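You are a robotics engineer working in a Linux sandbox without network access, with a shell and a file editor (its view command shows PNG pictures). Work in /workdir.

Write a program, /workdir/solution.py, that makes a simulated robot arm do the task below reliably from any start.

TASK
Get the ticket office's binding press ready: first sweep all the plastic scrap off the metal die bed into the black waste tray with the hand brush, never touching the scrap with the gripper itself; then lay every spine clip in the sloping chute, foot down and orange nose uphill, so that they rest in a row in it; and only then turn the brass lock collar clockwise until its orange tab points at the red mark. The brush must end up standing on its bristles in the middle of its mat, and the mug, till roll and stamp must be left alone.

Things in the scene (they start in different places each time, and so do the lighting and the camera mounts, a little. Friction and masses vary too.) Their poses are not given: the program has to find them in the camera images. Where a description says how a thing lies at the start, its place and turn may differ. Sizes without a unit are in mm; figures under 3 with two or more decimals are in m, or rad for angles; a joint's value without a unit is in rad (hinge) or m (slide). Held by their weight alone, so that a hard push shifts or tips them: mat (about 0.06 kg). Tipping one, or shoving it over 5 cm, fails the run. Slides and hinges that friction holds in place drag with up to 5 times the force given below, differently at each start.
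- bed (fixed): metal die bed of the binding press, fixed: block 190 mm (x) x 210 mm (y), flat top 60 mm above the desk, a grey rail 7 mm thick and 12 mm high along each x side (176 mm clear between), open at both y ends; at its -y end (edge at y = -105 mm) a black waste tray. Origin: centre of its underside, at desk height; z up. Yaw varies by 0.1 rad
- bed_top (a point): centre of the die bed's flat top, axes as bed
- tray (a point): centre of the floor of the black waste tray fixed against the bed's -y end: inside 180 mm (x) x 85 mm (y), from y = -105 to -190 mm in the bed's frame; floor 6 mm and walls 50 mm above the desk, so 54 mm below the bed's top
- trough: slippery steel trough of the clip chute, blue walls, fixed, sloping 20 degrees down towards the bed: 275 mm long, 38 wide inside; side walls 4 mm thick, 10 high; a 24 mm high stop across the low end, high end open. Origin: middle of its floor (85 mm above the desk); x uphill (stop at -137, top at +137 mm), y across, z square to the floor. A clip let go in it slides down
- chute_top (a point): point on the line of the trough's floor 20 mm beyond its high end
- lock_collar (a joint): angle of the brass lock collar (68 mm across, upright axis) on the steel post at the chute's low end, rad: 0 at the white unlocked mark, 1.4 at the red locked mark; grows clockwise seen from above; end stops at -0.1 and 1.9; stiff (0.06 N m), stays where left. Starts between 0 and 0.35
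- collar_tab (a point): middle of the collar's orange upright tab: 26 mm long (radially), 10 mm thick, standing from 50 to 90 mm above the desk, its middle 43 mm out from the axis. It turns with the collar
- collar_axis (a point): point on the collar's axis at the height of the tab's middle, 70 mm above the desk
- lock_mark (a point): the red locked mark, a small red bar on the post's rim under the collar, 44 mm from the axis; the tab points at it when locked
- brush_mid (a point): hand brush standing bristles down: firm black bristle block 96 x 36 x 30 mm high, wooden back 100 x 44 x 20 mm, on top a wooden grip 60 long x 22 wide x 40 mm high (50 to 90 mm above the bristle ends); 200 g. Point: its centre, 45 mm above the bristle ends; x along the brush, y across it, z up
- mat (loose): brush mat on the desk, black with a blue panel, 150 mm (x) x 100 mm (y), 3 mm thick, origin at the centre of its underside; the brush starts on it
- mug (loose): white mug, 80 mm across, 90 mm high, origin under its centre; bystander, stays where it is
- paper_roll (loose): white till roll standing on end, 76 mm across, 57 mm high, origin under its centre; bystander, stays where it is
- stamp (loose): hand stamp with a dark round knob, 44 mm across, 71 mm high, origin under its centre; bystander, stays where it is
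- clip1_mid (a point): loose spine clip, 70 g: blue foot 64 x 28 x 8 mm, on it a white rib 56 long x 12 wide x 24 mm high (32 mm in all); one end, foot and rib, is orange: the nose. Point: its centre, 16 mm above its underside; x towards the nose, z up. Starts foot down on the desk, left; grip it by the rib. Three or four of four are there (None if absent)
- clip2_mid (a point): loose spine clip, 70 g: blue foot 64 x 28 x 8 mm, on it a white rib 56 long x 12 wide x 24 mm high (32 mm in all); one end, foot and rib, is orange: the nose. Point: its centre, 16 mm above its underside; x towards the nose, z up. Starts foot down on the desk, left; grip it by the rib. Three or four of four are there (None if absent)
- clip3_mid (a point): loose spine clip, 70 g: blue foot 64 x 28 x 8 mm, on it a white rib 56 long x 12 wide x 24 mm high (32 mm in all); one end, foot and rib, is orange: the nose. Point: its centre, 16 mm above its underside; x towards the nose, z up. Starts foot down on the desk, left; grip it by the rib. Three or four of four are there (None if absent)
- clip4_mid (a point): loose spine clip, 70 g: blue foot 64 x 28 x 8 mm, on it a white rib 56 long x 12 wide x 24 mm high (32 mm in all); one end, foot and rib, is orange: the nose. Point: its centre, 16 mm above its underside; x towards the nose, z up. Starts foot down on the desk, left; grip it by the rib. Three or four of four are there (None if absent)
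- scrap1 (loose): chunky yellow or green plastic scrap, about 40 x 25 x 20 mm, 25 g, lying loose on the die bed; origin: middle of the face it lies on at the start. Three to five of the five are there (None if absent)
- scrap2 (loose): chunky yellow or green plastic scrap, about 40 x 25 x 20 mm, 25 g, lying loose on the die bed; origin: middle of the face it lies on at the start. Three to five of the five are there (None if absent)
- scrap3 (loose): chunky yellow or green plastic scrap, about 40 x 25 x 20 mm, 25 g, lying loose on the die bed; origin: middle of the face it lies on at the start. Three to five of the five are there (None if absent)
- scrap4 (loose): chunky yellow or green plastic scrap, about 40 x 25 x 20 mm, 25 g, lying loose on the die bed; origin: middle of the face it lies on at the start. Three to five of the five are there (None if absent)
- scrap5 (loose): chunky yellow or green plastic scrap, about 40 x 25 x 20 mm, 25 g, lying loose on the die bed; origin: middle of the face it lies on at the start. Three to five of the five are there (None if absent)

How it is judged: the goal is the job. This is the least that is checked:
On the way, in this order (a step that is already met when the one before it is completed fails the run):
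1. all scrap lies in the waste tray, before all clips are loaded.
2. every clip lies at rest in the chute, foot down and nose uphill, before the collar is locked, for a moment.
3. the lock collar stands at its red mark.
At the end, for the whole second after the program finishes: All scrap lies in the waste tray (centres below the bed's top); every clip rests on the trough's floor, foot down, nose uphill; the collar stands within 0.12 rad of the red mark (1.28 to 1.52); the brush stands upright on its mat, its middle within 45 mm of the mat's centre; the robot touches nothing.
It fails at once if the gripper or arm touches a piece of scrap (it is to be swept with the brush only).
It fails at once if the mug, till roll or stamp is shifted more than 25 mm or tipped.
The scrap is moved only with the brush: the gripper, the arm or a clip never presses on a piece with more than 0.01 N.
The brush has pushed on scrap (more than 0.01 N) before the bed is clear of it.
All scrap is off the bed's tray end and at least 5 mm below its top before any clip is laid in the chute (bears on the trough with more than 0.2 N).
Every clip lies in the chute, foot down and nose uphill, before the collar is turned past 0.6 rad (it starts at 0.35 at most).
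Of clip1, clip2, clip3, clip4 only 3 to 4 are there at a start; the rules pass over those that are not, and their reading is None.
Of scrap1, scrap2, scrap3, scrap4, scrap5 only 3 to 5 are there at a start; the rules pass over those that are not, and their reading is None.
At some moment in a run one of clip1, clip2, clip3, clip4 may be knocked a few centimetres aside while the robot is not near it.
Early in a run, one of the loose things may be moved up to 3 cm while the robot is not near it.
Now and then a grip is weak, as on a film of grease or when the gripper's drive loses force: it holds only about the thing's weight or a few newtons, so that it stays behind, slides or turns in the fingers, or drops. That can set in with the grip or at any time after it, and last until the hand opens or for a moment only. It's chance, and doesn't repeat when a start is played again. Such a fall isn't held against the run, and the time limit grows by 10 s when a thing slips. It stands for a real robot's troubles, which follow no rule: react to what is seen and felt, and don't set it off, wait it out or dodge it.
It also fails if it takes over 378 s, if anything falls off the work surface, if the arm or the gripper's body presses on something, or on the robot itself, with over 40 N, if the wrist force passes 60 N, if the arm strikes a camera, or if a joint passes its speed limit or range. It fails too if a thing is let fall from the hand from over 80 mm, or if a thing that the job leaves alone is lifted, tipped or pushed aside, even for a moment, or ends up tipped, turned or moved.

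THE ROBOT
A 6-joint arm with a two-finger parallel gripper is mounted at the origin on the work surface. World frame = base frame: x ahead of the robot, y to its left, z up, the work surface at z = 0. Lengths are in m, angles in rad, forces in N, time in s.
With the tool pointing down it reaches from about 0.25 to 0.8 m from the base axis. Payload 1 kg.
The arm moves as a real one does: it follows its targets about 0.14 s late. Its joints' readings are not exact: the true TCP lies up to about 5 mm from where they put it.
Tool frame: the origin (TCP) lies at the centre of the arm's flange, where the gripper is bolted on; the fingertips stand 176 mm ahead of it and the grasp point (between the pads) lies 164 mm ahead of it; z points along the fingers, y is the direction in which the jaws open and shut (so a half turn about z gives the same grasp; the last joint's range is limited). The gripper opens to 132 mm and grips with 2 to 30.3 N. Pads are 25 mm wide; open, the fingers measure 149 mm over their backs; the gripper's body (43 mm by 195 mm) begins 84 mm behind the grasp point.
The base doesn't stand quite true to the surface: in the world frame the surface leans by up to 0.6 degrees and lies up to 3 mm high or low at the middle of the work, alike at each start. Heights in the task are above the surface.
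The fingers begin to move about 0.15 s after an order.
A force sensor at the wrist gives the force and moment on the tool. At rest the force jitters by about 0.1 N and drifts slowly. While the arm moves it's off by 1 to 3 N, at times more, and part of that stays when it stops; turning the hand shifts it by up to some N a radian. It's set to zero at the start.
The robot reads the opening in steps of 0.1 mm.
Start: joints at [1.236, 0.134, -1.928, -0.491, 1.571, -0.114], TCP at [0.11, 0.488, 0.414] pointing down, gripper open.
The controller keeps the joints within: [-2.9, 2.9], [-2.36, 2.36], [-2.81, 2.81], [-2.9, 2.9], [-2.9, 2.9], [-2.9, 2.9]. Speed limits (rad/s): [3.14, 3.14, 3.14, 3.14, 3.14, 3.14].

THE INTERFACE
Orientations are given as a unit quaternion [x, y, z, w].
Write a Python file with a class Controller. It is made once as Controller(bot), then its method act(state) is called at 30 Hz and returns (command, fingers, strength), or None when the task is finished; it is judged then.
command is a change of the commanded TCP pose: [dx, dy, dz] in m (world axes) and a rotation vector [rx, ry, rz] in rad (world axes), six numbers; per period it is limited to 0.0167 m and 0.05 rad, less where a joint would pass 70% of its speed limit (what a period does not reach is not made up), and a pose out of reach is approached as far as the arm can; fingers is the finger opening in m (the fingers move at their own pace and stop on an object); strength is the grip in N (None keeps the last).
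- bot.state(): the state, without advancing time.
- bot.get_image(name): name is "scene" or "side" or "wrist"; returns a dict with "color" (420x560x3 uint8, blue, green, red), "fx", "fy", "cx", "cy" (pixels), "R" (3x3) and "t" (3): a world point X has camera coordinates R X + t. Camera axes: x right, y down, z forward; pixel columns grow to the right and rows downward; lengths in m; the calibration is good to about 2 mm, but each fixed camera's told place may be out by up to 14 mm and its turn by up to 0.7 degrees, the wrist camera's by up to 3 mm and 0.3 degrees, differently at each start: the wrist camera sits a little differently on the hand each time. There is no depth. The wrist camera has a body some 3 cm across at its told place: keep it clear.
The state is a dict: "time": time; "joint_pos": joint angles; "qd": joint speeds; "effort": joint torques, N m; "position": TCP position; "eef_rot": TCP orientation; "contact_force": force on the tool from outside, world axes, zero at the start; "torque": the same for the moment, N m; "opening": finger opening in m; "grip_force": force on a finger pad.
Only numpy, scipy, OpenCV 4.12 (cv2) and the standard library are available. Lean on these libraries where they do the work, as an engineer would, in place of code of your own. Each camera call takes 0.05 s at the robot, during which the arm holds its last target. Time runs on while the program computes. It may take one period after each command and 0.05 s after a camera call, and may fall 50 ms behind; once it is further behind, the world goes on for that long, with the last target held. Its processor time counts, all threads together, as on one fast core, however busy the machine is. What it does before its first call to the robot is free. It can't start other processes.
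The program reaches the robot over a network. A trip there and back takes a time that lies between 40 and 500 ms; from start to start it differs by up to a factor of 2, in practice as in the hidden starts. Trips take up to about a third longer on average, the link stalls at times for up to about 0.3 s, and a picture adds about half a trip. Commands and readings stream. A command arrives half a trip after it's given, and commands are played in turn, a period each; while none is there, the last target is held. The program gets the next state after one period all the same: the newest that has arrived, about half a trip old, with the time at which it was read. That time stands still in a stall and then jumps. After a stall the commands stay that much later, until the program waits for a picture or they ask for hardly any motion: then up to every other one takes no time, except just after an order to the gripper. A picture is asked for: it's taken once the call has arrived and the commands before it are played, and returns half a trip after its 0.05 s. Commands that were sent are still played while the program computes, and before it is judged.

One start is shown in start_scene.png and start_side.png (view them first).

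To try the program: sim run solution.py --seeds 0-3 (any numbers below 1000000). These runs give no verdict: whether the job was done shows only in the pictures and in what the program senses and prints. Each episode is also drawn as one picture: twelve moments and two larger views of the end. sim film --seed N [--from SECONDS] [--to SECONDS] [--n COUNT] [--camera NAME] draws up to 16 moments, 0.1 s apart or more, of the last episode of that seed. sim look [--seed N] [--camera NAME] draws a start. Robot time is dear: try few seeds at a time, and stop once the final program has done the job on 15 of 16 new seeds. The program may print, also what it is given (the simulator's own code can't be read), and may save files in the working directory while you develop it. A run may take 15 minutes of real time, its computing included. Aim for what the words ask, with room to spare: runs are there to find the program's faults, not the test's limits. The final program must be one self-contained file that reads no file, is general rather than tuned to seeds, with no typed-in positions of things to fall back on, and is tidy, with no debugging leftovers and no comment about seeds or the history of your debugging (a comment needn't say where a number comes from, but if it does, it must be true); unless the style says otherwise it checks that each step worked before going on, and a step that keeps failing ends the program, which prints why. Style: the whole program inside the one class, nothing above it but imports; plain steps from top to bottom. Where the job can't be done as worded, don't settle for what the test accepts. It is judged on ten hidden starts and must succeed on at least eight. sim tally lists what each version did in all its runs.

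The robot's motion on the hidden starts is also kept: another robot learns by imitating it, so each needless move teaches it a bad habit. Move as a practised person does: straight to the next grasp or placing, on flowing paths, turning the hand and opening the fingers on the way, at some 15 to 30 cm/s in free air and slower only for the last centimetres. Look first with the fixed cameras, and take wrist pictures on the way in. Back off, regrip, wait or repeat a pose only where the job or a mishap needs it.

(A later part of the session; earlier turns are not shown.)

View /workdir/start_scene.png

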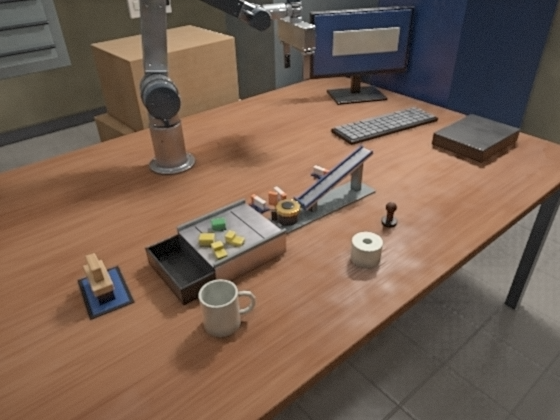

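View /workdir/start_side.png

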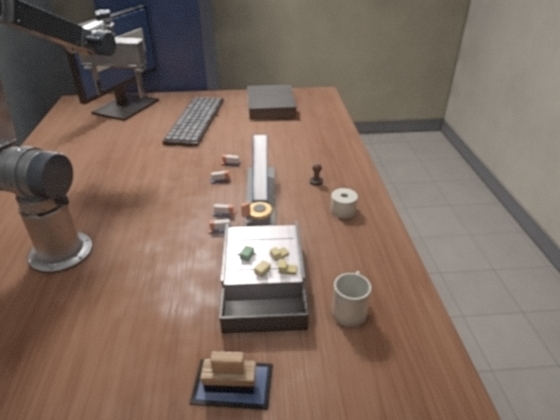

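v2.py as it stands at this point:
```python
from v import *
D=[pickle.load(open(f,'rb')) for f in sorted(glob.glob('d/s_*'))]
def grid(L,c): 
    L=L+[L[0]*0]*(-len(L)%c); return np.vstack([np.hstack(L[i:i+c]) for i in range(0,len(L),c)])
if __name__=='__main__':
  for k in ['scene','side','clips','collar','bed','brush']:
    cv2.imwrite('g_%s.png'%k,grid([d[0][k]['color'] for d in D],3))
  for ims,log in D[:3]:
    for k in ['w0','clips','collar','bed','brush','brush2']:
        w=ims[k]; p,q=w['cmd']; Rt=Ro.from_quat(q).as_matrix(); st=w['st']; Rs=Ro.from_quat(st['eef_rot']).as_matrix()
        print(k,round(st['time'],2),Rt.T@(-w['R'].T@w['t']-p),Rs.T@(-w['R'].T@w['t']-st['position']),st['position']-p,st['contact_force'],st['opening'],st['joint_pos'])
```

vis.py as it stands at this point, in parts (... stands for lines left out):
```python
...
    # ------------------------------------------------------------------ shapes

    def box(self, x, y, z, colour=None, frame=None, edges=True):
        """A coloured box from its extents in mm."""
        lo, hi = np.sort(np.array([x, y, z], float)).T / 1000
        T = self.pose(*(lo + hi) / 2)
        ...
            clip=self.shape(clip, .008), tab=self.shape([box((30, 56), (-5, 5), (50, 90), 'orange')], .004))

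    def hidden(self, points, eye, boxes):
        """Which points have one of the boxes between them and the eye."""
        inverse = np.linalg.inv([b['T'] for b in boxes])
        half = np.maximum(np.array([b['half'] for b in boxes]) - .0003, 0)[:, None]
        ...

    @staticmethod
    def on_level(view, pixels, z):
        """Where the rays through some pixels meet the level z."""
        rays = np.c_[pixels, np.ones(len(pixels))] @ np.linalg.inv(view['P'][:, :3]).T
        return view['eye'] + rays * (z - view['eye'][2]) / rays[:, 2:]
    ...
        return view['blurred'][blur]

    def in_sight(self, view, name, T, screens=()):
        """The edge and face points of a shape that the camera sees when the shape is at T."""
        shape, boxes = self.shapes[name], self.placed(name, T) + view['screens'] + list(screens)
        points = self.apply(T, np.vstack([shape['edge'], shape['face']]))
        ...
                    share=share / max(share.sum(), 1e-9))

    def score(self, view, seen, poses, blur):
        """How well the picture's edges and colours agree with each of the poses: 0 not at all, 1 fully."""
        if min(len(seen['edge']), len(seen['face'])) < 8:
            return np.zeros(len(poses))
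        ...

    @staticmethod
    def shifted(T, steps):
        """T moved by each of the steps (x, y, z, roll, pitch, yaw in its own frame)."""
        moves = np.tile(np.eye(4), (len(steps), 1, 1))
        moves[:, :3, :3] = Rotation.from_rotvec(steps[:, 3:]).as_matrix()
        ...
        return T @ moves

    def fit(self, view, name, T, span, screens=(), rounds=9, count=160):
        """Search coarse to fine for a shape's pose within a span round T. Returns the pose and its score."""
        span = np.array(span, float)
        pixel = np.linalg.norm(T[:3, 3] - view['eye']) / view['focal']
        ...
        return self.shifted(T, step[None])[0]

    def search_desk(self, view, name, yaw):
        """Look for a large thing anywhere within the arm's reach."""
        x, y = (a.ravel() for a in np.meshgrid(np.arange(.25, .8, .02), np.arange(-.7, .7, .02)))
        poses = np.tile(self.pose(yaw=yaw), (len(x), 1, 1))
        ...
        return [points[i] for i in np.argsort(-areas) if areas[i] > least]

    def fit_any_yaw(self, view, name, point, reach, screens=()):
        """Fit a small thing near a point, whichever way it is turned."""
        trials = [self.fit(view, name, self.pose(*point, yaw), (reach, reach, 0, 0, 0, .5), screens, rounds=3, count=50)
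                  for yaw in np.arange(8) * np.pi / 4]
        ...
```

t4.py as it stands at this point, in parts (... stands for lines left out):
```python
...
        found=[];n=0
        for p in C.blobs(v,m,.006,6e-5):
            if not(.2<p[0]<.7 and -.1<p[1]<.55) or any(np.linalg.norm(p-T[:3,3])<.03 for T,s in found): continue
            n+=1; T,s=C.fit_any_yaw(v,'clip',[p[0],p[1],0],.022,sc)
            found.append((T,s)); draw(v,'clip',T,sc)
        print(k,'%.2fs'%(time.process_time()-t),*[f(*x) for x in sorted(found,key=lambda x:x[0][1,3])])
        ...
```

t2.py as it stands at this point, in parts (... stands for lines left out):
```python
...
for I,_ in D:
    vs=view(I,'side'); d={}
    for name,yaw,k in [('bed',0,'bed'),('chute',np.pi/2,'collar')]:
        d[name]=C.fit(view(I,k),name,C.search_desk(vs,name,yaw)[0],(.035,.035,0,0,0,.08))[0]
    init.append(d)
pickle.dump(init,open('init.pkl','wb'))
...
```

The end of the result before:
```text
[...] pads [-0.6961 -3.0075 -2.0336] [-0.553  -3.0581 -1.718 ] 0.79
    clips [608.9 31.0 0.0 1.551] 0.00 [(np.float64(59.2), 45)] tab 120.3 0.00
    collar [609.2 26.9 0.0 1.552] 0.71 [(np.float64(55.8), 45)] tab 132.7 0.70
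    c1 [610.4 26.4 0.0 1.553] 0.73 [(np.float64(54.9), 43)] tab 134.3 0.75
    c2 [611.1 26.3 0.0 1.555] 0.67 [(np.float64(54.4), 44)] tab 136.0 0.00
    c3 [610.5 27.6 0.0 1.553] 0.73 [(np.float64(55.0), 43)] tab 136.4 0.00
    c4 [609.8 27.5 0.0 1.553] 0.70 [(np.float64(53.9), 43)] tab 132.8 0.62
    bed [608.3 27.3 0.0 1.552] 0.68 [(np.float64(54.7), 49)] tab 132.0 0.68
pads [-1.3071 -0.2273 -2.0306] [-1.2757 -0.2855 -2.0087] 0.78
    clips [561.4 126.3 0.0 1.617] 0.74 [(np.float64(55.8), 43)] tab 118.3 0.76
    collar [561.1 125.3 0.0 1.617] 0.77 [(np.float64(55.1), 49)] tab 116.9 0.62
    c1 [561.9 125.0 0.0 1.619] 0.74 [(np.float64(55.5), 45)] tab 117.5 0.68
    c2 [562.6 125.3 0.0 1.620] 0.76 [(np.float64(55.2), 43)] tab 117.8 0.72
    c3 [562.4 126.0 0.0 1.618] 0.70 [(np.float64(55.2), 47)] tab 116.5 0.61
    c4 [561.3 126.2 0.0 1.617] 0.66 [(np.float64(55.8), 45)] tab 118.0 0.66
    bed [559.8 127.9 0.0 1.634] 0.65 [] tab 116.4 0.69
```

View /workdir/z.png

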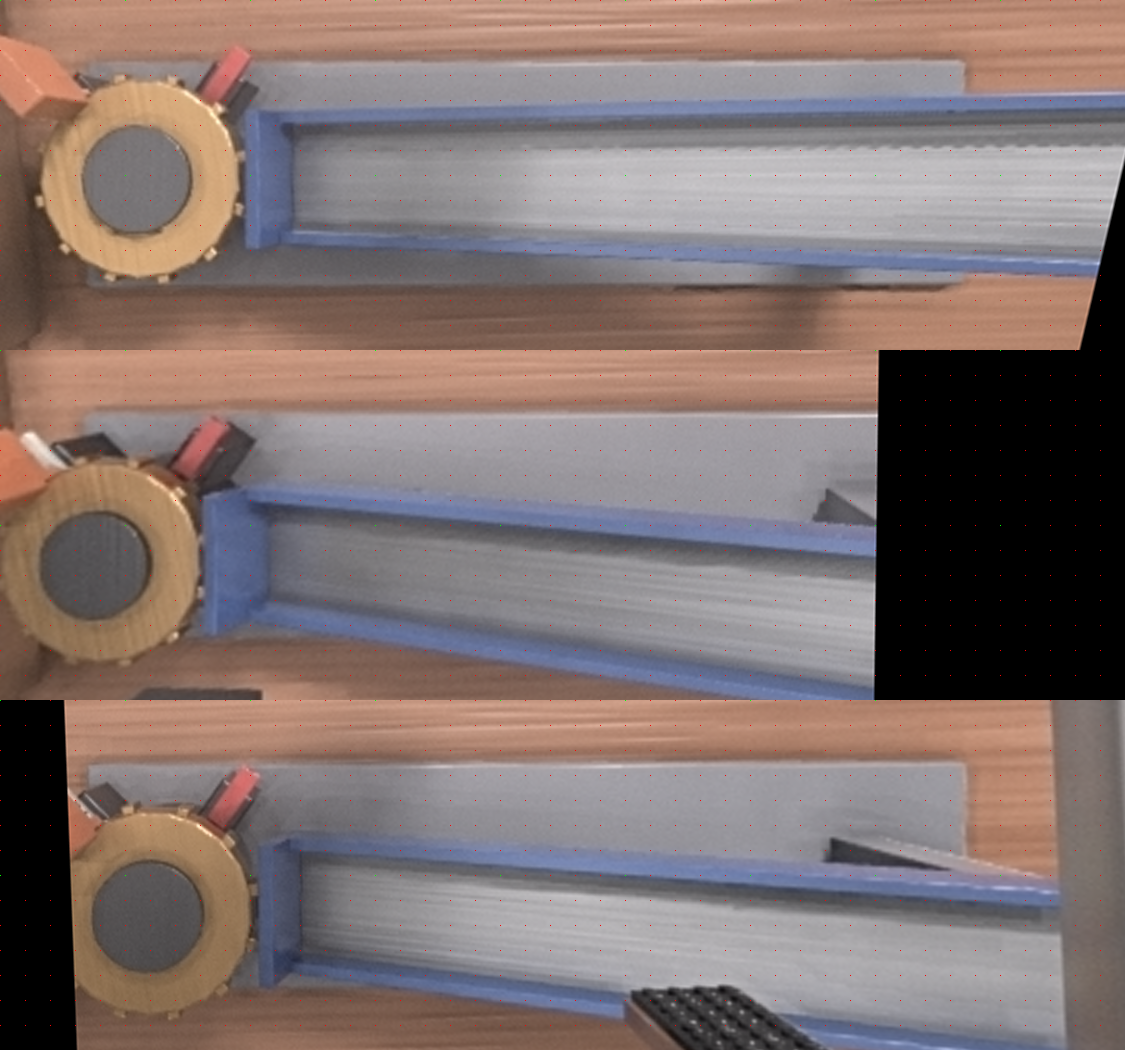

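```bash
cd /workdir; cat > solution.py <<'E'
import cv2
import numpy as np
from scipy.spatial.transform import Rotation


class Controller:
    """Sweeps the die bed, loads the clip chute and locks the collar.

    Things are found by fitting box models to the pictures: roughly with the fixed cameras, exactly with the wrist
    camera. Poses are 4x4 matrices in the desk's frame. A hand pose is (x, y, z, yaw, pitch) of the grasp point.
    The steps are generators that yield one command per period.
    """

    PERIOD = 1 / 30
    GRASP_DEPTH = .164                 # flange to grasp point
    START_SAG = .0009                  # the arm starts this far below its target
    BASE_LEAN = (-.001, .0035, -.004)  # height, pitch and roll of the desk under the base, measured by touch
    FAST, NEAR, SLOW = .27, .14, .06   # speeds: free air, close to things, last centimetres
    TURN_RATE = 1.25
    TRIES = 4

    BRUSH_GRASP, CLIP_GRASP, TAB_GRASP = .070, .026, .086  # height of the grasp point on each thing
    SLOPE = np.radians(20)
    COLLAR_AXIS = -.1775               # along the chute from the trough's middle
    LOCKED = np.radians(55)            # the red mark, anticlockwise from uphill
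    COLOURS = ('blue', 'white', 'grey', 'dark', 'orange', 'yellow')

    def __init__(self, bot):
        cv2.setNumThreads(1)
        self.random = np.random.default_rng(0)
        self.build_shapes()
        height, pitch, roll = self.BASE_LEAN
        self.desk = self.pose(z=height, pitch=pitch, roll=roll)
        self.bot = bot
        self.state = bot.state()
        self.target = self.pose(z=self.START_SAG) @ self.flange()
        self.hand = self.hand_at(np.linalg.inv(self.desk) @ self.target)
        self.fingers, self.strength = self.state['opening'], 15
        self.load = None               # what the hand holds: shape name, pose in the tool frame, width
        self.clips, self.loaded = [], 0
        self.steps = self.job()

    def act(self, state):
        self.state = state
        try:
            return next(self.steps, None)
        except RuntimeError as reason:
            print('Stopped:', reason)
            return None

    # ------------------------------------------------------------------ the job

    def job(self):
        self.survey()
        yield from self.clear_bed()
        yield from self.load_chute()
        yield from self.lock_collar()
        print(f'Done: bed swept, {self.loaded} clips loaded, collar locked.')

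    def survey(self):
        """Find everything roughly with the fixed cameras, and find how the wrist camera sits on the hand."""
        views = [self.analyse(self.bot.get_image(name)) for name in ('side', 'scene')]
        self.calibrate_wrist()
        found = {}
        for name, yaw in (('bed', 0), ('chute', np.pi / 2), ('mat', 0)):
            found[name] = [self.search_desk(view, name, yaw) for view in views]
            if max(score for _, score in found[name]) < .38:
                raise RuntimeError(f'the fixed cameras do not show the {name}')
        self.bed, self.chute, self.mat = (max(fits, key=lambda f: f[1])[0] for fits in found.values())
        self.tab = self.LOCKED + 1.25
        self.brush = self.mat @ self.pose(z=.003)
        for view, (bed, _), (chute, _) in zip(views, found['bed'], found['chute']):
            view['screens'] = self.placed('bed', bed) + self.placed('chute', chute)
            self.spot_clips(view, chute)

    def clear_bed(self):
        """Fetch the brush, sweep until the bed is seen to be clear, and stand the brush back on its mat."""
        clear = False
        for _ in range(self.TRIES + 2):
            if not (yield from self.take_brush()):
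                continue
            clear = clear or (yield from self.sweep_bed())
            if clear and (yield from self.put_brush_back()):
                return
        raise RuntimeError('the brush keeps slipping from the hand')

    def load_chute(self):
        """Lay the clips in the trough one after another, from the low end up."""
        mishaps = 0
        while self.clips and self.loaded < 4:
            if (yield from self.take_clip()) and (yield from self.lay_clip()):
                continue
            mishaps += 1
            if mishaps > self.TRIES + 2:
                raise RuntimeError('a clip could not be laid in the chute')
        if self.loaded < 3:
            raise RuntimeError(f'only {self.loaded} clips were found')

    def lock_collar(self):
        """Take the collar by its tab and carry the tab round to the red mark."""
        self.fingers = .036
        yield from self.travel(self.at_tab(self.tab, .04))
        for _ in range(self.TRIES):
            self.see_tab()
            if abs(self.tab - self.LOCKED) < .06:
                return
            self.fingers = .028
            yield from self.move((self.at_tab(self.tab, .02), self.NEAR), (self.at_tab(self.tab), self.SLOW))
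            if (yield from self.grip(.010, 14)):
                yield from self.move(*[(self.at_tab(a), .05) for a in np.linspace(self.tab, self.LOCKED, 15)[1:]])
                self.tab = self.LOCKED
            yield from self.release(.024)
            yield from self.move((self.raised(.04), self.NEAR))
        self.see_tab()
        if abs(self.tab - self.LOCKED) > .1:
            raise RuntimeError('the collar will not stay at its red mark')

    # ------------------------------------------------------------------ brush

    def take_brush(self):
        """Look at the brush on the way in and grip it. True if it is in the hand."""
        self.fingers = .06
        yield from self.travel(self.over(self.brush, self.BRUSH_GRASP + .07))
        view = self.look()
        self.see_mat(view, .045, self.placed('brush', self.brush))
        brush, score = max((self.fit(view, 'brush', self.mat @ self.pose(z=.003, yaw=yaw), (.04, .04, 0, 0, 0, .25))
                            for yaw in (-.4, 0, .4)), key=lambda f: f[1])
        if score < .3:
            raise RuntimeError('the brush is not on its mat')
        self.brush = self.polish(view, 'brush', brush, (.003, .003, 0, 0, 0, .03))
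        yield from self.move((self.over(self.brush, self.BRUSH_GRASP + .045), self.NEAR),
                             (self.over(self.brush, self.BRUSH_GRASP + .012), self.NEAR),
                             (self.over(self.brush, self.BRUSH_GRASP), self.SLOW))
        if not (yield from self.grip(.022, 16)):
            return False
        along = self.pose(*self.brush[:3, 3], self.hand[3])
        self.load = ('brush', np.linalg.inv(self.tool(self.hand)) @ along, .022)
        return True

    def sweep_bed(self):
        """Sweep the scrap into the tray, lane by lane. True once the bed is seen to be clear."""
        start, end, skim = .082, -.100, .063

        def on_bed(x, y, z):
            return self.holding(self.bed @ self.pose(x, y, z))

        if not (yield from self.travel(on_bed(.035, start - .01, .11))):
            return False
        for _ in range(self.TRIES + 1):
            view = self.look()
            if not self.see_load(view):
                return False
            self.see_bed(view)
            scrap = self.see_scrap(view)
            if not len(scrap):
                return True
            left, right = scrap[:, 0].min(), scrap[:, 0].max()
            lanes = [np.clip((left + right) / 2, -.035, .035)] if right - left < .07 else [.035, -.035]
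            path = []
            for x in lanes:
                if path:
                    path.append((on_bed(lanes[0], start - .03, skim + .027), self.FAST))
                path += [(on_bed(x, start, skim + .025), self.NEAR), (on_bed(x, start, skim), self.SLOW),
                         (on_bed(x, start - .006, skim), self.SLOW), (on_bed(x, end, skim), self.NEAR),
                         (on_bed(x, end, skim + .004), self.SLOW / 2), (on_bed(x, end, skim + .027), self.NEAR)]
            if not (yield from self.move(*path)):
                return False
        raise RuntimeError('some scrap will not come off the bed')

    def put_brush_back(self):
        """Stand the brush in the middle of its mat. True if it is then seen standing there."""
        if not (yield from self.travel(self.holding(self.mat @ self.pose(z=.045)))):
            return False
        view = self.look()
        if not self.see_load(view):
            return False
        self.see_mat(view, .035)
        if not (yield from self.move((self.holding(self.mat @ self.pose(z=.018)), self.NEAR),
                                     (self.holding(self.mat @ self.pose(z=.003)), self.SLOW))):
            return False
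        yield from self.release(.045)
        yield from self.move((self.raised(.055), self.FAST))
        self.brush, score = self.fit(self.look(), 'brush', self.mat @ self.pose(z=.003), (.015, .015, 0, 0, 0, .2))
        return score > .3

    # ------------------------------------------------------------------ clips

    def take_clip(self):
        """Look at the next clip on the way in and grip it by its rib. True if it is in the hand."""
        clip = min(self.clips, key=lambda T: self.in_frame(self.chute, T)[0])
        self.fingers = .04
        yield from self.travel(self.over(clip, .11))
        self.see_clips(self.look())
        if not self.clips:
            return False
        clip = self.clips.pop(int(np.argmin([np.linalg.norm(T[:2, 3] - self.hand[:2]) for T in self.clips])))
        grasp, self.fingers = self.clip_grasp(clip)
        yield from self.travel(self.backed(grasp, .045), (self.backed(grasp, .015), self.NEAR), (grasp, self.SLOW))
        if not (yield from self.grip(.012, 12)):
            self.clips.append(clip)
            return False
        self.load = ('clip', np.linalg.inv(self.tool(self.hand)) @ clip, .012)
        return True

    def clip_grasp(self, clip):
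        """The plainest hand pose and opening that keep the gripper clear of everything round a clip."""
        obstacles, options = self.obstacles(), []
        for pitch in (0, -.2, .2, -.4, .4):
            for opening in (.04, .026):
                hand = self.over(clip, self.CLIP_GRASP) + (0, 0, 0, 0, pitch)
                room = self.distance(obstacles, self.gripper_at(self.tool(hand), opening) + self.camera_at(self.tool(hand)))
                options.append((min(room.min(), .006), hand, opening))
        return max(options, key=lambda option: option[0])[1:]

    def slot(self, index, uphill=0.0, above=0.0):
        """The pose of a clip in the row, counted from the stop."""
        return self.chute @ self.trough @ self.pose(-.105 + .064 * index + uphill, 0, above)

    def lay_clip(self):
        """Lay the held clip just uphill of the row. True if it is then seen resting in the row."""
        def at_slot(above):
            return self.holding(self.slot(self.loaded, .012, above))

        if self.loaded:
            held = yield from self.travel(at_slot(.04), (at_slot(.018), self.NEAR), (at_slot(.001), self.SLOW))
        else:
            held = yield from self.travel(at_slot(.045))
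            if held:
                self.see_chute(self.look(), .008)
                held = yield from self.move((at_slot(.018), self.NEAR), (at_slot(.001), self.SLOW))
        if not held:
            raise RuntimeError('lost a clip')
        yield from self.release(.022)
        yield from self.move((self.backed(self.hand, .05), self.NEAR))
        view = self.look()
        _, score = self.fit(view, 'clip', self.slot(self.loaded, .005), (.012, .006, 0, 0, 0, .15), self.placed('chute', self.chute))
        if score < .45:
            raise RuntimeError('clip not seen in row')
        self.loaded += 1
        self.see_chute(view, .004)
        return True

    # ------------------------------------------------------------------ collar

    def collar(self, angle):
        return self.chute @ self.pose(self.COLLAR_AXIS, yaw=angle)

    def at_tab(self, angle, above=0.0):
        """The hand pose that holds the tab when the tab points in some direction."""
        T = self.collar(angle) @ self.pose(.045, 0, self.TAB_GRASP + above, np.pi)
        return np.r_[T[:3, 3], self.heading(T), 0]

    # ------------------------------------------------------------------ seeing the things

    def see_bed(self, view):
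        bed, score = self.fit(view, 'bed', self.bed, (.035, .035, 0, 0, 0, .07), count=250)
        if score < .4:
            raise RuntimeError('the wrist camera does not show the bed')
        self.bed = self.polish(view, 'bed', bed, (.003, .003, 0, 0, 0, .02))

    def see_mat(self, view, reach, screens=()):
        mat, score = self.fit(view, 'mat', self.mat, (reach, reach, 0, 0, 0, .25), screens, count=250)
        if score > .4:
            self.mat = self.polish(view, 'mat', mat, (.003, .003, 0, 0, 0, .02), screens)

    def see_chute(self, view, reach):
        row = [box for i in range(self.loaded) for box in self.placed('clip', self.slot(i))]
        chute, score = self.fit(view, 'chute', self.chute, (reach, reach, 0, 0, 0, 2 * reach), row)
        if score > .5:
            self.chute = self.polish(view, 'chute', chute, (.001, .002, 0, 0, 0, .005), row)

    def see_tab(self):
        view = self.look()
        self.see_chute(view, .004)
        middle = self.LOCKED + .5
        tab, score = self.fit(view, 'tab', self.collar(middle), (0, 0, 0, 0, 0, 1.05))
        if score < .35:
            raise RuntimeError("the wrist camera does not show the collar's tab")
        self.tab = self.wrap(self.heading(tab) - self.heading(self.chute))

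    def see_scrap(self, view):
        """Points of scrap on the bed's top, in the bed's frame."""
        mask = cv2.morphologyEx(view['scrap'].astype(np.uint8), cv2.MORPH_OPEN, np.ones((4, 4), np.uint8))
        rows, columns = np.nonzero(mask & ~self.outline(view, view['screens'], .003))
        points = self.apply(np.linalg.inv(self.bed), self.on_level(view, np.c_[columns, rows], .07))
        points = points[(np.abs(points[:, 0]) < .098) & (np.abs(points[:, 1]) < .103)]
        return points if len(points) > 40 else points[:0]

    def see_load(self, view):
        """Measure how the load sits in the fingers. False if it is gone."""
        name, grip, width = self.load
        if not self.still_held():
            return False
        gripper = self.gripper_at(view['tool'], self.state['opening'])
        bare = dict(view, screens=gripper)
        T, score = self.fit(bare, name, view['tool'] @ grip, (.004, .002, .004, 0, .03, 0))
        return True

    def spot_clips(self, view, chute):
        """Note the clips that a fixed camera shows beside the chute, which it sees at the given pose."""
        mask = (np.maximum(view['colours'][0], view['colours'][2]) > .5) & ~self.outline(view, view['screens'], .004)
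        for point in self.blobs(view, mask, .02, 1.5e-4):
            x, y, _ = self.apply(np.linalg.inv(chute), point)
            known = [self.in_frame(self.chute, T)[:2] for T in self.clips]
            if abs(x) < .3 and .04 < y < .33 and all(np.hypot(x - u, y - v) > .035 for u, v in known):
                clip, score = self.fit_any_yaw(view, 'clip', (*point[:2], 0), .02)
                if score > .42:
                    self.clips.append(self.chute @ np.linalg.inv(chute) @ clip)

    def see_clips(self, view):
        """Bring the list of loose clips up to date with a wrist picture."""
        self.see_chute(view, .004 if self.loaded else .03)
        fixed = self.placed('bed', self.bed) + self.placed('chute', self.chute)
        seen, unseen = [], []
        for T in self.clips:
            clip, score = self.fit(view, 'clip', T, (.008, .008, 0, 0, 0, .15), fixed, rounds=6, count=80)
            if score > .55:
                seen.append(clip)
            elif not self.in_view(view, T, fixed):
                unseen.append(T)
        row = [box for i in range(self.loaded) for box in self.placed('clip', self.slot(i))]
        mask = (view['colours'][0] > .3) & ~self.outline(view, view['screens'] + fixed + row, .004)
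        for point in self.blobs(view, mask, .006, 6e-5):
            if np.linalg.norm(point[:2] - self.chute[:2, 3]) < .38 and all(np.linalg.norm(point - T[:3, 3]) > .034 for T in seen):
                clip, score = self.fit_any_yaw(view, 'clip', (*point[:2], 0), .022, fixed)
                if score > .5 and all(np.linalg.norm(clip[:3, 3] - T[:3, 3]) > .025 for T in seen):
                    seen.append(clip)
        self.clips = [self.polish(view, 'clip', T, (.002, .002, 0, 0, 0, .03), fixed) for T in seen]
        self.clips += [T for T in unseen if all(np.linalg.norm(T[:3, 3] - U[:3, 3]) > .035 for U in seen)]

    def in_view(self, view, T, screens):
        """Whether the place round a pose is in plain sight."""
        points = self.apply(T, [(x, y, .02) for x in (-.04, 0, .04) for y in (-.03, 0, .03)])
        inside = (np.abs(self.project(view, points) - (280, 210)) < (274, 204)).all(1)
        return (inside & ~self.hidden(points, view['eye'], view['screens'] + screens)).mean() > .75

    # ------------------------------------------------------------------ moving

    def flange(self):
        """The flange's pose in the world as the joints give it."""
        T = self.pose(*self.state['position'])
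        T[:3, :3] = Rotation.from_quat(self.state['eef_rot']).as_matrix()
        return T

    def tool(self, hand):
        """The flange's pose for a hand pose."""
        return self.pose(*hand, np.pi) @ self.pose(z=-self.GRASP_DEPTH)

    def hand_at(self, tool):
        return np.r_[self.apply(tool, (0, 0, self.GRASP_DEPTH)), self.heading(tool), -np.arcsin(tool[2, 0])]

    def holding(self, T):
        """The hand pose that puts the load at T."""
        return self.hand_at(T @ np.linalg.inv(self.load[1]))

    def over(self, T, height):
        """The hand pose above a thing, in line with it, with the camera on the side away from the base."""
        return np.r_[T[:2, 3], T[2, 3] + height, self.wrap(self.heading(T), np.pi), 0]

    def raised(self, height):
        return self.hand + (0, 0, height, 0, 0)

    def backed(self, hand, distance):
        """A hand pose drawn back along the fingers."""
        return hand - np.r_[self.tool(hand)[:3, 2] * distance, 0, 0]

    def command(self, hand):
        target = self.desk @ self.tool(hand)
        turn = Rotation.from_matrix(target[:3, :3] @ self.target[:3, :3].T).as_rotvec()
        change = np.r_[target[:3, 3] - self.target[:3, 3], turn]
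        self.hand, self.target = hand, target
        return change, self.fingers, self.strength

    def wait(self, seconds):
        for _ in range(round(seconds / self.PERIOD)):
            yield self.command(self.hand)

    def move(self, *stops):
        """Flow through some (hand pose, speed) stops with rounded corners. Brakes and returns False if the load is lost."""
        points = np.array([self.hand] + [hand for hand, _ in stops])
        legs = np.diff(points, axis=0)
        durations = np.maximum(np.linalg.norm(legs[:, :3], axis=1) / [speed for _, speed in stops],
                               np.linalg.norm(legs[:, 3:], axis=1) / self.TURN_RATE)
        times = np.r_[0, np.cumsum(durations + 1e-6)]
        window = np.hanning(13)[1:-1]
        ticks = np.arange(1 - len(window), times[-1] / self.PERIOD + len(window)) * self.PERIOD
        path = np.array([np.convolve(np.interp(ticks, times, p), window / window.sum(), 'valid') for p in points.T]).T
        place, rate, held = 0.0, 1.0, True
        while place < len(path) - 1 and rate > .01:
            held = held and (self.load is None or self.still_held())
            rate -= 0 if held else .2
            place += rate
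            yield self.command(np.array([np.interp(place, np.arange(len(path)), p) for p in path.T]))
        return held

    def travel(self, goal, *then):
        """Go to a hand pose by the lowest arc that clears everything, and on through any further stops."""
        obstacles = self.obstacles()
        shares = np.linspace(0, 1, 25)
        line = self.hand + shares[:, None] * (goal - self.hand)
        hang = {None: .012, 'clip': self.CLIP_GRASP, 'brush': self.BRUSH_GRASP}[self.load and self.load[0]]
        extent = {None: (.02, .02 + self.fingers / 2), 'clip': (.042, .026), 'brush': (.065, .035)}[self.load and self.load[0]]
        for hand in line:
            local = np.abs(self.apply(np.linalg.inv(self.pose(*hand[:2], 0, hand[3])), obstacles))
            for size, below in ((extent, hang + .014), ((.1, .11), -.055)):
                hand[2] = (local[(local[:, :2] < size).all(1), 2] + below).max(initial=hand[2])
        corners = []
        for i in range(len(line)):
            while len(corners) > 1 and line[corners[-1], 2] <= 1e-4 + np.interp(corners[-1], [corners[-2], i], line[[corners[-2], i], 2]):
                corners.pop()
            corners.append(i)
        if self.load and line[0, 2] < hang + .02:
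            line[0, 2] = hang + .02
        return (yield from self.move(*[(line[i], self.FAST) for i in corners], (goal, self.NEAR), *then))

    def obstacles(self):
        """Points on the edges of everything the hand has to clear."""
        things = [('bed', self.bed), ('chute', self.chute), ('tab', self.collar(self.tab))]
        things += [('clip', T) for T in self.clips + [self.slot(i) for i in range(self.loaded)]]
        if not self.load:
            things.append(('brush', self.brush))
        points = [self.apply(T, self.shapes[name]['edge']) for name, T in things]
        if self.load and self.load[0] == 'brush':
            points.append(self.apply(self.bed, [(x, y, .08) for x in np.linspace(-.08, .08, 5) for y in np.linspace(-.06, .08, 5)]))
        return np.vstack(points)

    def grip(self, width, strength):
        """Close the fingers. True if they stop at the expected width; if not they open again."""
        opening, self.fingers, self.strength = self.fingers, 0.0, strength
        for _ in range(60):
            yield self.command(self.hand)
            if self.state['opening'] < width + .003 and self.state['grip_force'] > .6 * strength:
                break
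        if abs(self.state['opening'] - width) < .004:
            return True
        yield from self.release(opening)
        return False

    def still_held(self):
        return self.state['opening'] > self.load[2] - .005

    def release(self, opening):
        """Let the arm settle, then open the fingers."""
        yield from self.wait(.1)
        self.fingers, self.load = opening, None
        yield from self.wait(.27)

    # ------------------------------------------------------------------ geometry

    @staticmethod
    def pose(x=0.0, y=0.0, z=0.0, yaw=0.0, pitch=0.0, roll=0.0):
        T = np.eye(4)
        T[:3, :3] = Rotation.from_euler('ZYX', [yaw, pitch, roll]).as_matrix()
        T[:3, 3] = x, y, z
        return T

    @staticmethod
    def shifted(T, steps):
        """T moved by each of the steps (x, y, z, roll, pitch, yaw in its own frame)."""
        moves = np.tile(np.eye(4), (len(steps), 1, 1))
        moves[:, :3, :3] = Rotation.from_rotvec(steps[:, 3:]).as_matrix()
        moves[:, :3, 3] = steps[:, :3]
        return T @ moves

    @staticmethod
    def apply(T, points):
        return np.asarray(points, float) @ T[:3, :3].T + T[:3, 3]

    @staticmethod
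    def in_frame(frame, T):
        return np.linalg.solve(frame, T[:, 3])[:3]

    @staticmethod
    def heading(T):
        return np.arctan2(T[1, 0], T[0, 0])

    @staticmethod
    def wrap(angle, period=2 * np.pi):
        return (angle + period / 2) % period - period / 2

    def distance(self, points, boxes):
        """How far each point is from the nearest of the boxes."""
        gaps = [np.abs(self.apply(np.linalg.inv(b['T']), points)) - b['half'] for b in boxes]
        return np.min([np.linalg.norm(g.clip(0), axis=1) + g.max(1).clip(None, 0) for g in gaps], axis=0)

    @staticmethod
    def hidden(points, eye, boxes):
        """Which points have one of the boxes between them and the eye."""
        inverse = np.linalg.inv([b['T'] for b in boxes])
        half = np.maximum(np.array([b['half'] for b in boxes]) - .0003, 0)[:, None]
        start = points @ inverse[:, :3, :3].transpose(0, 2, 1) + inverse[:, None, :3, 3]
        ray = (inverse[:, :3, :3] @ eye + inverse[:, :3, 3])[:, None] - start + 1e-9
        a, b = (-half - start) / ray, (half - start) / ray
        return (np.minimum(a, b).max(2).clip(0) < np.maximum(a, b).min(2).clip(None, 1)).any(0)

    # ------------------------------------------------------------------ shapes

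    def build_shapes(self):
        """Box models of the things, in mm, each in its own frame with z up from its underside."""
        box = self.box
        self.trough = self.pose(z=.085, pitch=-self.SLOPE)
        bed = [box((-95, 95), (-105, 105), (0, 60)), box((-88, 88), (-105, 105), (60, 60), 'grey', edges=False),
               box((-94, 94), (-195, -190), (0, 50), 'dark'), box((-90, 90), (-190, -105), (6, 6), 'dark', edges=False)]
        for s in (-1, 1):
            bed += [box((88 * s, 95 * s), (-105, 105), (60, 72), 'grey'),
                    box((90 * s, 94 * s), (-190, -105), (0, 50), 'dark'),
                    box((-80, 80), (53.5 * s - 5, 56.5 * s - 5), (60, 60))]
        chute = [box((-137, 137), (-19, 19), (-4, 0), 'grey', self.trough, edges=False),
                 box((-142, -137), (-23, 23), (-4, 24), 'blue', self.trough),
                 box((-137, 137), (19, 23), (-4, 10), 'blue', self.trough),
                 box((-137, 137), (-23, -19), (-4, 10), 'blue', self.trough),
                 box((-204, -151), (-27, 27), (0, 55), edges=False), box((82, 98), (-15, 15), (0, 110), edges=False),
                 box((-214, 136), (-45, 45), (4, 4))]
        axis = 1000 * self.COLLAR_AXIS
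        clip = [box((-32, 22), (-14, 14), (0, 8), 'blue'), box((22, 32), (-14, 14), (0, 8), 'orange'),
                box((-28, 14), (-6, 6), (8, 32), 'white'), box((14, 28), (-6, 6), (8, 32), 'orange')]
        brush = [box((-48, 48), (-18, 18), (0, 30), 'dark'), box((-50, 50), (-22, 22), (30, 50), 'yellow'),
                 box((-30, 30), (-11, 11), (50, 90), 'yellow')]
        mat = [box((-75, 75), (-50, 50), (3, 3)), box((-65, 65), (-40, 40), (3, 3), 'blue')]
        mat += [box((-75, 75), (40 * s, 50 * s), (3, 3), 'dark', edges=False) for s in (-1, 1)]
        self.shapes = dict(
            bed=self.shape(bed, .022), mat=self.shape(mat, .012), brush=self.shape(brush, .012),
            chute=self.shape(chute, .014, [(axis, 55.5, 33, 'yellow'), (axis, 59, 18.4, 'grey')]),
            clip=self.shape(clip, .008), tab=self.shape([box((30, 56), (-5, 5), (50, 90), 'orange')], .004),
            pads=self.shape([box((-11, 11), (66 * s, 68.5 * s), (124.5, 175), 'dark') for s in (-1, 1)], .003))

    def box(self, x, y, z, colour=None, frame=np.eye(4), edges=True):
        """A coloured box from its extents in mm."""
        low, high = np.sort(np.array([x, y, z], float)).T / 1000
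        return dict(T=frame @ self.pose(*(low + high) / 2), half=(high - low) / 2, colour=colour, edges=edges)

    def shape(self, boxes, step, discs=()):
        """Sample points on the edges and faces of some boxes and of level discs (x, z, radius, colour)."""
        edge, along, face, colour = [], [], [], []
        for b in boxes:
            half, T = b['half'], b['T']
            ticks = [h * (2 * (np.arange(n) + .5) / n - 1) for h, n in zip(half, np.ceil(2 * half / step))]
            sides = [np.unique([-h, h]) for h in half]
            for i, j, k in ((0, 1, 2), (1, 2, 0), (2, 0, 1)):
                order = np.argsort([i, j, k])
                if b['edges'] and half[i] > .0025:
                    points = np.stack(np.meshgrid(ticks[i], sides[j], sides[k]), -1).reshape(-1, 3)[:, order]
                    edge += list(self.apply(T, points))
                    along += [T[:3, i]] * len(points)
                if b['colour'] and min(half[j], half[k]) > .0016:
                    points = np.stack(np.meshgrid(sides[i], ticks[j], ticks[k]), -1).reshape(-1, 3)[:, order]
                    face += list(self.apply(T, points))
                    colour += [self.COLOURS.index(b['colour'])] * len(points)
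        for x, z, radius, tint in discs:
            for a in np.linspace(0, 2 * np.pi, 24, endpoint=False):
                spoke = radius * np.array([np.cos(a), np.sin(a), 0])
                edge.append((spoke + (x, 0, z)) / 1000)
                along.append([-np.sin(a), np.cos(a), 0])
                face.append((.8 * spoke + (x, 0, z)) / 1000)
                colour.append(self.COLOURS.index(tint))
        return dict(boxes=boxes, edge=np.array(edge), along=np.array(along), face=np.array(face), colour=np.array(colour))

    def placed(self, name, T):
        return [dict(b, T=T @ b['T']) for b in self.shapes[name]['boxes']]

    def gripper_at(self, tool, opening):
        """The gripper as boxes, a little oversize."""
        half = 500 * opening
        boxes = [self.box((-23, 23), (-99, 99), (20, 82), frame=tool)]
        for s in (-1, 1):
            boxes += [self.box((-13, 13), (s * (half - 1), s * (half + 9.5)), (125, 177), frame=tool),
                      self.box((-16, 16), (s * (half - 1), s * (half + 12)), (80, 127), frame=tool),
                      self.box((-20, 20), (s * (half + 5), s * (half + 55)), (80, 95), frame=tool)]
        return boxes

    def camera_at(self, tool):
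        return [self.box((-20, 20), (-20, 20), (-20, 20), frame=tool @ self.mount)]

    # ------------------------------------------------------------------ pictures

    def calibrate_wrist(self):
        """Find how the wrist camera sits on the hand from where it sees the wide open pads."""
        picture = self.bot.get_image('wrist')
        self.state = self.bot.state()
        self.told_mount = np.linalg.inv(self.flange()) @ self.camera_pose(picture)
        view = self.analyse(picture, self.told_mount)
        pads, score = self.fit(view, 'pads', self.pose(z=-.002), (.005, .005, .003, 0, 0, 0), rounds=12, count=300)
        pads = self.polish(view, 'pads', pads, (.001, .001, .001, 0, 0, 0)) if score > .5 else np.eye(4)
        self.mount = np.linalg.inv(pads) @ self.told_mount

    @staticmethod
    def camera_pose(picture):
        return np.linalg.inv(np.vstack([np.c_[picture['R'], picture['t']], (0, 0, 0, 1)]))

    def look(self):
        """Take a wrist picture, noting where the gripper and its load block the view."""
        picture = self.bot.get_image('wrist')
        self.state = self.bot.state()
        tool = np.linalg.inv(self.desk) @ self.camera_pose(picture) @ np.linalg.inv(self.told_mount)
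        view = self.analyse(picture, tool @ self.mount)
        view['tool'], view['screens'] = tool, self.gripper_at(tool, self.state['opening'])
        if self.load:
            view['screens'] += self.placed(self.load[0], tool @ self.load[1])
        return view

    def analyse(self, picture, camera=None):
        """Turn a picture into a projection, maps of colour and a map of edge direction."""
        if camera is None:
            camera = np.linalg.inv(self.desk) @ self.camera_pose(picture)
        K = np.array([[picture['fx'], 0, picture['cx']], [0, picture['fy'], picture['cy']], [0, 0, 1]])
        b, g, r = cv2.split(cv2.GaussianBlur(picture['color'].astype(np.float32), (0, 0), .7))
        total = r + g + b + 30
        warm, green = (r - b) / total, (2 * g - r - b) / total
        grey = np.clip(1.5 - np.abs(warm) / .05, 0, 1)
        colours = [np.clip(-warm / .06 - .3, 0, 1), grey * np.clip(total / 120 - 2, 0, 1), grey,
                   np.clip(3 - total / 110, 0, 1), np.clip(warm / .08 - 1, 0, 1),
                   np.clip(green / .03 + .8, 0, 1) * np.clip(warm / .04 - 1, 0, 1)]
        tones = cv2.merge([np.log(total), 4 * warm, 5 * green])
        gx, gy = (cv2.Sobel(tones, -1, *order, scale=1 / 8) for order in ((1, 0), (0, 1)))
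        xx, yy, xy = (cv2.transform(m, np.ones((1, 3), np.float32)) for m in (gx * gx, gy * gy, gx * gy))
        strength = np.sqrt(xx + yy) + 1e-6
        weight = 1 / (strength * (strength + .08))
        return dict(P=K @ np.linalg.inv(camera)[:3], eye=camera[:3, 3], focal=picture['fx'], tones=tones,
                    edges=cv2.merge([(xx - yy) * weight, 2 * xy * weight]), colours=colours,
                    scrap=(green > .055) & (total > 120), screens=[], blurred={})

    @staticmethod
    def maps(view, blur):
        """The edge map and the stacked colour maps, blurred by some pixels."""
        if blur not in view['blurred']:
            maps = view['edges'] * (1 + blur / 3), np.vstack(view['colours'])
            view['blurred'][blur] = [cv2.GaussianBlur(m, (0, 0), blur) if blur else m for m in maps]
        return view['blurred'][blur]

    @staticmethod
    def project(view, points):
        q = points @ view['P'][:, :3].T + view['P'][:, 3]
        return q[..., :2] / np.maximum(q[..., 2:], 1e-3)

    @staticmethod
    def on_level(view, pixels, z):
        """Where the rays through some pixels meet the level z."""
        rays = np.c_[pixels, np.ones(len(pixels))] @ np.linalg.inv(view['P'][:, :3]).T
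        return view['eye'] + rays * (z - view['eye'][2]) / rays[:, 2:]

    def outline(self, view, boxes, margin):
        """The pixels that some boxes cover."""
        mask = np.zeros(view['scrap'].shape, np.uint8)
        corners = np.array([(i, j, k) for i in (-1, 1) for j in (-1, 1) for k in (-1, 1)])
        for b in boxes:
            pixels = self.project(view, self.apply(b['T'], corners * (b['half'] + margin)))
            cv2.fillConvexPoly(mask, cv2.convexHull(pixels.clip(-20000, 20000).astype(np.int32)), 1)
        return mask > 0

    def blobs(self, view, mask, z, least):
        """Centres, on the level z, of the patches of a mask that cover at least some square metres; largest first."""
        _, _, stats, centres = cv2.connectedComponentsWithStats(mask.astype(np.uint8))
        points = self.on_level(view, centres[1:], z)
        areas = stats[1:, cv2.CC_STAT_AREA] * (np.linalg.norm(points - view['eye'], axis=1) / view['focal']) ** 2
        return [points[i] for i in np.argsort(-areas) if areas[i] > least]

    # ------------------------------------------------------------------ fitting shapes to pictures

    def in_sight(self, view, name, T, screens=()):
        """The edge and face points of a shape that the camera sees when the shape is at T."""
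        shape, boxes = self.shapes[name], self.placed(name, T) + view['screens'] + list(screens)
        points = self.apply(T, np.vstack([shape['edge'], shape['face']]))
        inside = (np.abs(self.project(view, points) - (280, 210)) < (274, 204)).all(1)
        e, f = np.split(inside & ~self.hidden(points, view['eye'], boxes), [len(shape['edge'])])
        pixels = self.project(view, self.apply(T, shape['edge'][e]))
        tangent = self.project(view, self.apply(T, shape['edge'][e] + .001 * shape['along'][e])) - pixels
        share = 1 / np.sqrt(np.bincount(shape['colour'][f], minlength=1)[shape['colour'][f]])
        return dict(edge=shape['edge'][e], angle=np.arctan2(tangent[:, 1], tangent[:, 0]) + np.pi / 2,
                    face=shape['face'][f], colour=shape['colour'][f], share=share / max(share.sum(), 1e-9))

    def score(self, view, seen, poses, blur):
        """How well the picture's edges and colours agree with each of the poses: 0 not at all, 1 fully."""
        if min(len(seen['edge']), len(seen['face'])) < 16:
            return np.zeros(len(poses))
        edges, colours = self.maps(view, blur)
        points = np.vstack([seen['edge'], seen['face']])
        points = np.c_[points, np.ones(len(points))].T.astype(np.float32)
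        q = (view['P'] @ poses).astype(np.float32).reshape(-1, 4) @ points
        u, v = (q[i::3] / np.maximum(q[2::3], 1e-3) for i in (0, 1))
        n, height = len(seen['edge']), len(edges)
        direction = np.c_[np.cos(2 * seen['angle']), np.sin(2 * seen['angle'])].ravel()
        agreement = cv2.remap(edges, u[:, :n], v[:, :n], cv2.INTER_LINEAR).reshape(len(poses), -1) @ direction / n
        rows = v[:, n:].clip(0, height - 1) + (height * seen['colour']).astype(np.float32)
        return (agreement + cv2.remap(colours, u[:, n:], rows, cv2.INTER_LINEAR) @ seen['share']) / 2

    def fit(self, view, name, T, span, screens=(), rounds=9, count=160):
        """Search coarse to fine for a shape's pose within a span round T. Returns the pose and its score."""
        span = np.array(span, float)
        points = self.shapes[name]['edge']
        pixel = np.linalg.norm(self.apply(T, points.mean(0)) - view['eye']) / view['focal']
        grain = pixel * np.repeat([1, 1 / np.linalg.norm(points, axis=1).mean()], 3)
        steps = np.vstack([np.zeros(6), self.random.uniform(-1, 1, (3 * count, 6)) * span])
        spread, best = min((span / grain).max() / 4, 8), T
        for i in range(rounds):
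            if i % 3 == 0:
                seen = self.in_sight(view, name, best, screens)
            scores = self.score(view, seen, self.shifted(T, steps), 4 if spread > 4 else 1.5 if spread > 1.2 else 0)
            elite = steps[np.argsort(-scores, kind='stable')[:12]]
            best = self.shifted(T, elite[:1])[0]
            noise = self.random.normal(size=(count, 6)) * np.minimum(spread * grain * (1, 1, 2, 1, 1, 1), span / 2)
            steps = np.vstack([elite, np.clip(elite[self.random.integers(12, size=count)] + noise, -span, span)])
            spread = max(.62 * spread, .2)
        return best, self.score(view, self.in_sight(view, name, best, screens), best[None], 0)[0]

    def fit_any_yaw(self, view, name, point, reach, screens=()):
        """Fit a small thing near a point, whichever way it is turned."""
        trials = [self.fit(view, name, self.pose(*point, yaw), (reach, reach, 0, 0, 0, .5), screens, rounds=3, count=50)
                  for yaw in np.arange(8) * np.pi / 4]
        trials.sort(key=lambda f: -f[1])
        return max((self.fit(view, name, T, (.008, .008, 0, 0, 0, .3), screens, rounds=6, count=80)
                    for T, _ in trials[:3]), key=lambda f: f[1])

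    def search_desk(self, view, name, yaw):
        """Look for a large thing anywhere within the arm's reach."""
        x, y = (a.ravel() for a in np.meshgrid(np.arange(.25, .8, .02), np.arange(-.7, .7, .02)))
        poses = np.tile(self.pose(yaw=yaw), (len(x), 1, 1))
        poses[:, 0, 3], poses[:, 1, 3] = x, y
        scores = self.score(view, self.in_sight(view, name, poses.mean(0)), poses, 4)
        fits = []
        for _ in range(3):
            T = poses[scores.argmax()]
            fits.append(self.fit(view, name, T, (.025, .025, 0, 0, 0, .4), count=80))
            scores[np.hypot(x - T[0, 3], y - T[1, 3]) < .05] = -1
        return max(fits, key=lambda f: f[1])

    def polish(self, view, name, T, give, screens=()):
        """Least-squares fit of a shape's edges to the nearest edges in the picture; give is how far T may be out."""
        give, step = np.array(give, float), np.zeros(6)
        seen = self.in_sight(view, name, T, screens)
        if len(seen['edge']) < 16:
            return T
        normal = np.c_[np.cos(seen['angle']), np.sin(seen['angle'])]
        offsets = np.arange(-3, 3.01, .25)
        for width in (1.5, 1.0, .7, .7):
            poses = self.shifted(T, step + np.vstack([np.zeros(6), np.eye(6) * 1e-4]))
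            pixels = np.array([self.project(view, self.apply(M, seen['edge'])) for M in poses])
            slope = ((pixels[1:] - pixels[0]) * normal).sum(2).T / 1e-4
            lines = [pixels[0][:, None] + (offsets[:, None] + side) * normal[:, None] for side in (-.6, .6)]
            inner, outer = (cv2.remap(view['tones'], line.astype(np.float32), None, cv2.INTER_LINEAR) for line in lines)
            contrast = np.linalg.norm(outer - inner, axis=2)
            peaks = np.zeros_like(contrast)
            peaks[:, 1:-1] = contrast[:, 1:-1] * (contrast[:, 1:-1] >= np.maximum(contrast[:, 2:], contrast[:, :-2]))
            peaks = peaks / (peaks + .15) / (1 + (offsets / width) ** 2)
            weight, miss, A = peaks.max(1), offsets[peaks.argmax(1)], slope * give
            step = give * np.linalg.solve(A.T * weight @ A + np.eye(6), A.T * weight @ (miss + slope @ step))
        return self.shifted(T, step[None])[0]
E
cat > devtail.py <<'E'

import pickle, time, os, traceback, inspect, sys
Base = Controller
class Spy:
    def __init__(s, bot, c): s.b=bot; s.c=c
    def state(s): return s.b.state()
    def get_image(s, n):
        im=s.b.get_image(n); s.c.pics.append(dict(im,name=n,st=s.b.state(),fits=[],who=sys._getframe(2).f_code.co_name)); s.c.dump(); return im
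class Controller(Base):
    def __init__(s, bot):
        s.pics=[]; s.log=[]; s.txt=[]; s.tag=None; s.lasth=True
        super().__init__(Spy(bot,s))
    def dump(s, final=False):
        if s.tag is None: s.tag='%.4f'%s.pics[0]['t'][2]; print('tag',s.tag); s.f=open('/workdir/r/%s.pkl'%s.tag,'wb'); s.np=0; s.nl=0
        n=len(s.pics)-(0 if final else 1)
        pickle.dump((s.pics[s.np:n],s.log[s.nl:]),s.f); s.f.flush(); s.np=n; s.nl=len(s.log)
    def analyse(s,pic,camera=None):
        v=super().analyse(pic,camera)
        rec=[p for p in s.pics if p['color'] is pic['color']][0]; v['rec']=rec; rec['P']=v['P']; rec['eye']=v['eye']
        rec['ctx']={k:getattr(s,k,None) for k in('bed','chute','mat','brush','tab','load','loaded','mount','told_mount','hand')}; rec['ctx']['clips']=list(s.clips)
        return v
    def note(s,view,name,r,who):
        T,sc=r; view['rec']['fits'].append((who,name,T,sc,view['screens']))
    def fit(s,view,name,*a,**k):
        r=super().fit(view,name,*a,**k); who=sys._getframe(1).f_code.co_name
        if who not in('fit_any_yaw','search_desk'): s.note(view,name,r,who)
        return r
    def fit_any_yaw(s,view,name,*a,**k):
        r=super().fit_any_yaw(view,name,*a,**k); s.note(view,name,r,'any'); return r
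    def search_desk(s,view,name,*a,**k):
        r=super().search_desk(view,name,*a,**k); s.note(view,name,r,'desk'); return r
    def act(s,st):
        try: r=super().act(st)
        except Exception: traceback.print_exc(file=sys.stdout); r=None
        g=s.steps; path=[]
        while g is not None and hasattr(g,'gi_code'): path.append(g.gi_code.co_name); g=g.gi_yieldfrom
        if r is not None and DROP: r=DROP(s,st,r,path)
        s.log.append((dict(st),s.hand.copy(),s.fingers,'/'.join(path[1:]),s.load and s.load[0],s.strength))
        if r is None: s.dump(True)
        elif len(s.log)%30==0: s.dump()
        return r
DROP=None
E
cat > show.py <<'E'
import sys,pickle,glob,os,cv2,numpy as np
from solution import Controller
from v2 import grid
np.set_printoptions(precision=1,suppress=True,linewidth=200)
C=Controller.__new__(Controller); C.build_shapes(); C.random=np.random.default_rng(0)
def load(tag):
    f=open('r/%s.pkl'%tag,'rb'); P=[];L=[]
    try:
        while 1: p,l=pickle.load(f); P+=p; L+=l
    except Exception: pass
    return P,L
def phases(L):
    i=0
    while i<len(L):
        j=i
        while j<len(L) and L[j][3]==L[i][3]: j+=1
        F=np.array([l[0]['contact_force'] for l in L[i:j]]); k=np.linalg.norm(F,axis=1).argmax()
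        o=[l[0]['opening']*1000 for l in L[i:j]]; g=[l[0]['grip_force'] for l in L[i:j]]
        print('%6.2f %-52s F %s open %.1f..%.1f grip %.1f..%.1f'%(L[i][0]['time'],L[i][3],F[k],o[0],o[-1],min(g),g[-1]),L[j-1][1][:3]*1000,np.degrees(L[j-1][1][3:])); i=j
if __name__=='__main__':
    P,L=load(sys.argv[1]); out=[]
    if 'p' in sys.argv[2]: phases(L)
    sel=[int(a) for a in sys.argv[3:]] or range(len(P))
    for i in sel:
        p=P[i]; img=p['color'].copy()
        if 'f' in sys.argv[2]: print(i,'%.1f'%p['st']['time'],p['name'],p['who'],' | '.join('%s %.1f %.1f %.1f %.2f s%.2f'%(n,*T[:3,3]*1000,C.heading(T),sc) for w,n,T,sc,_ in p['fits']))
        if 'n' not in sys.argv[2]:
          for w,n,T,sc,scr in p['fits']:
            v=dict(P=p['P'],eye=p['eye'],screens=scr)
            if sc>.3 and n in C.shapes:
              for q in C.project(v,C.apply(T,C.in_sight(v,n,T)['edge'])): cv2.circle(img,tuple((q*4).round().astype(int).tolist()),3,(0,255,0) if sc>.5 else(0,0,255),-1,cv2.LINE_AA,2)
        cv2.putText(img,'%d %s %.1f'%(i,p['who'],p['st']['time']),(5,410),0,.6,(0,255,255),2); out.append(img)
    cv2.imwrite('z.png',grid(out,4 if len(out)>9 else 3))
E
mkdir -p r; cat > go.sh <<'E'
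#!/bin/bash
cd /workdir; cat solution.py devtail.py $2 > dev.py; sim run dev.py --seeds $1
E
chmod +x go.sh; time ./go.sh 0
```

```text
seed 0: ran (35.33 s, 0.87 s of it while the program computed)
  peaks (forces smoothed over 0.04 s; joint_speed as a share of its limit): {'wrist_N': 46.65, 'joint_speed': 0.54}
  printed:
    tag 1.1785
    Stopped: clip not seen in row
seed 0 drawn, picture: /workdir/pics/film_18_0.png
1 run

real	0m48.381s
user	0m0.042s
sys	0m0.030s
```

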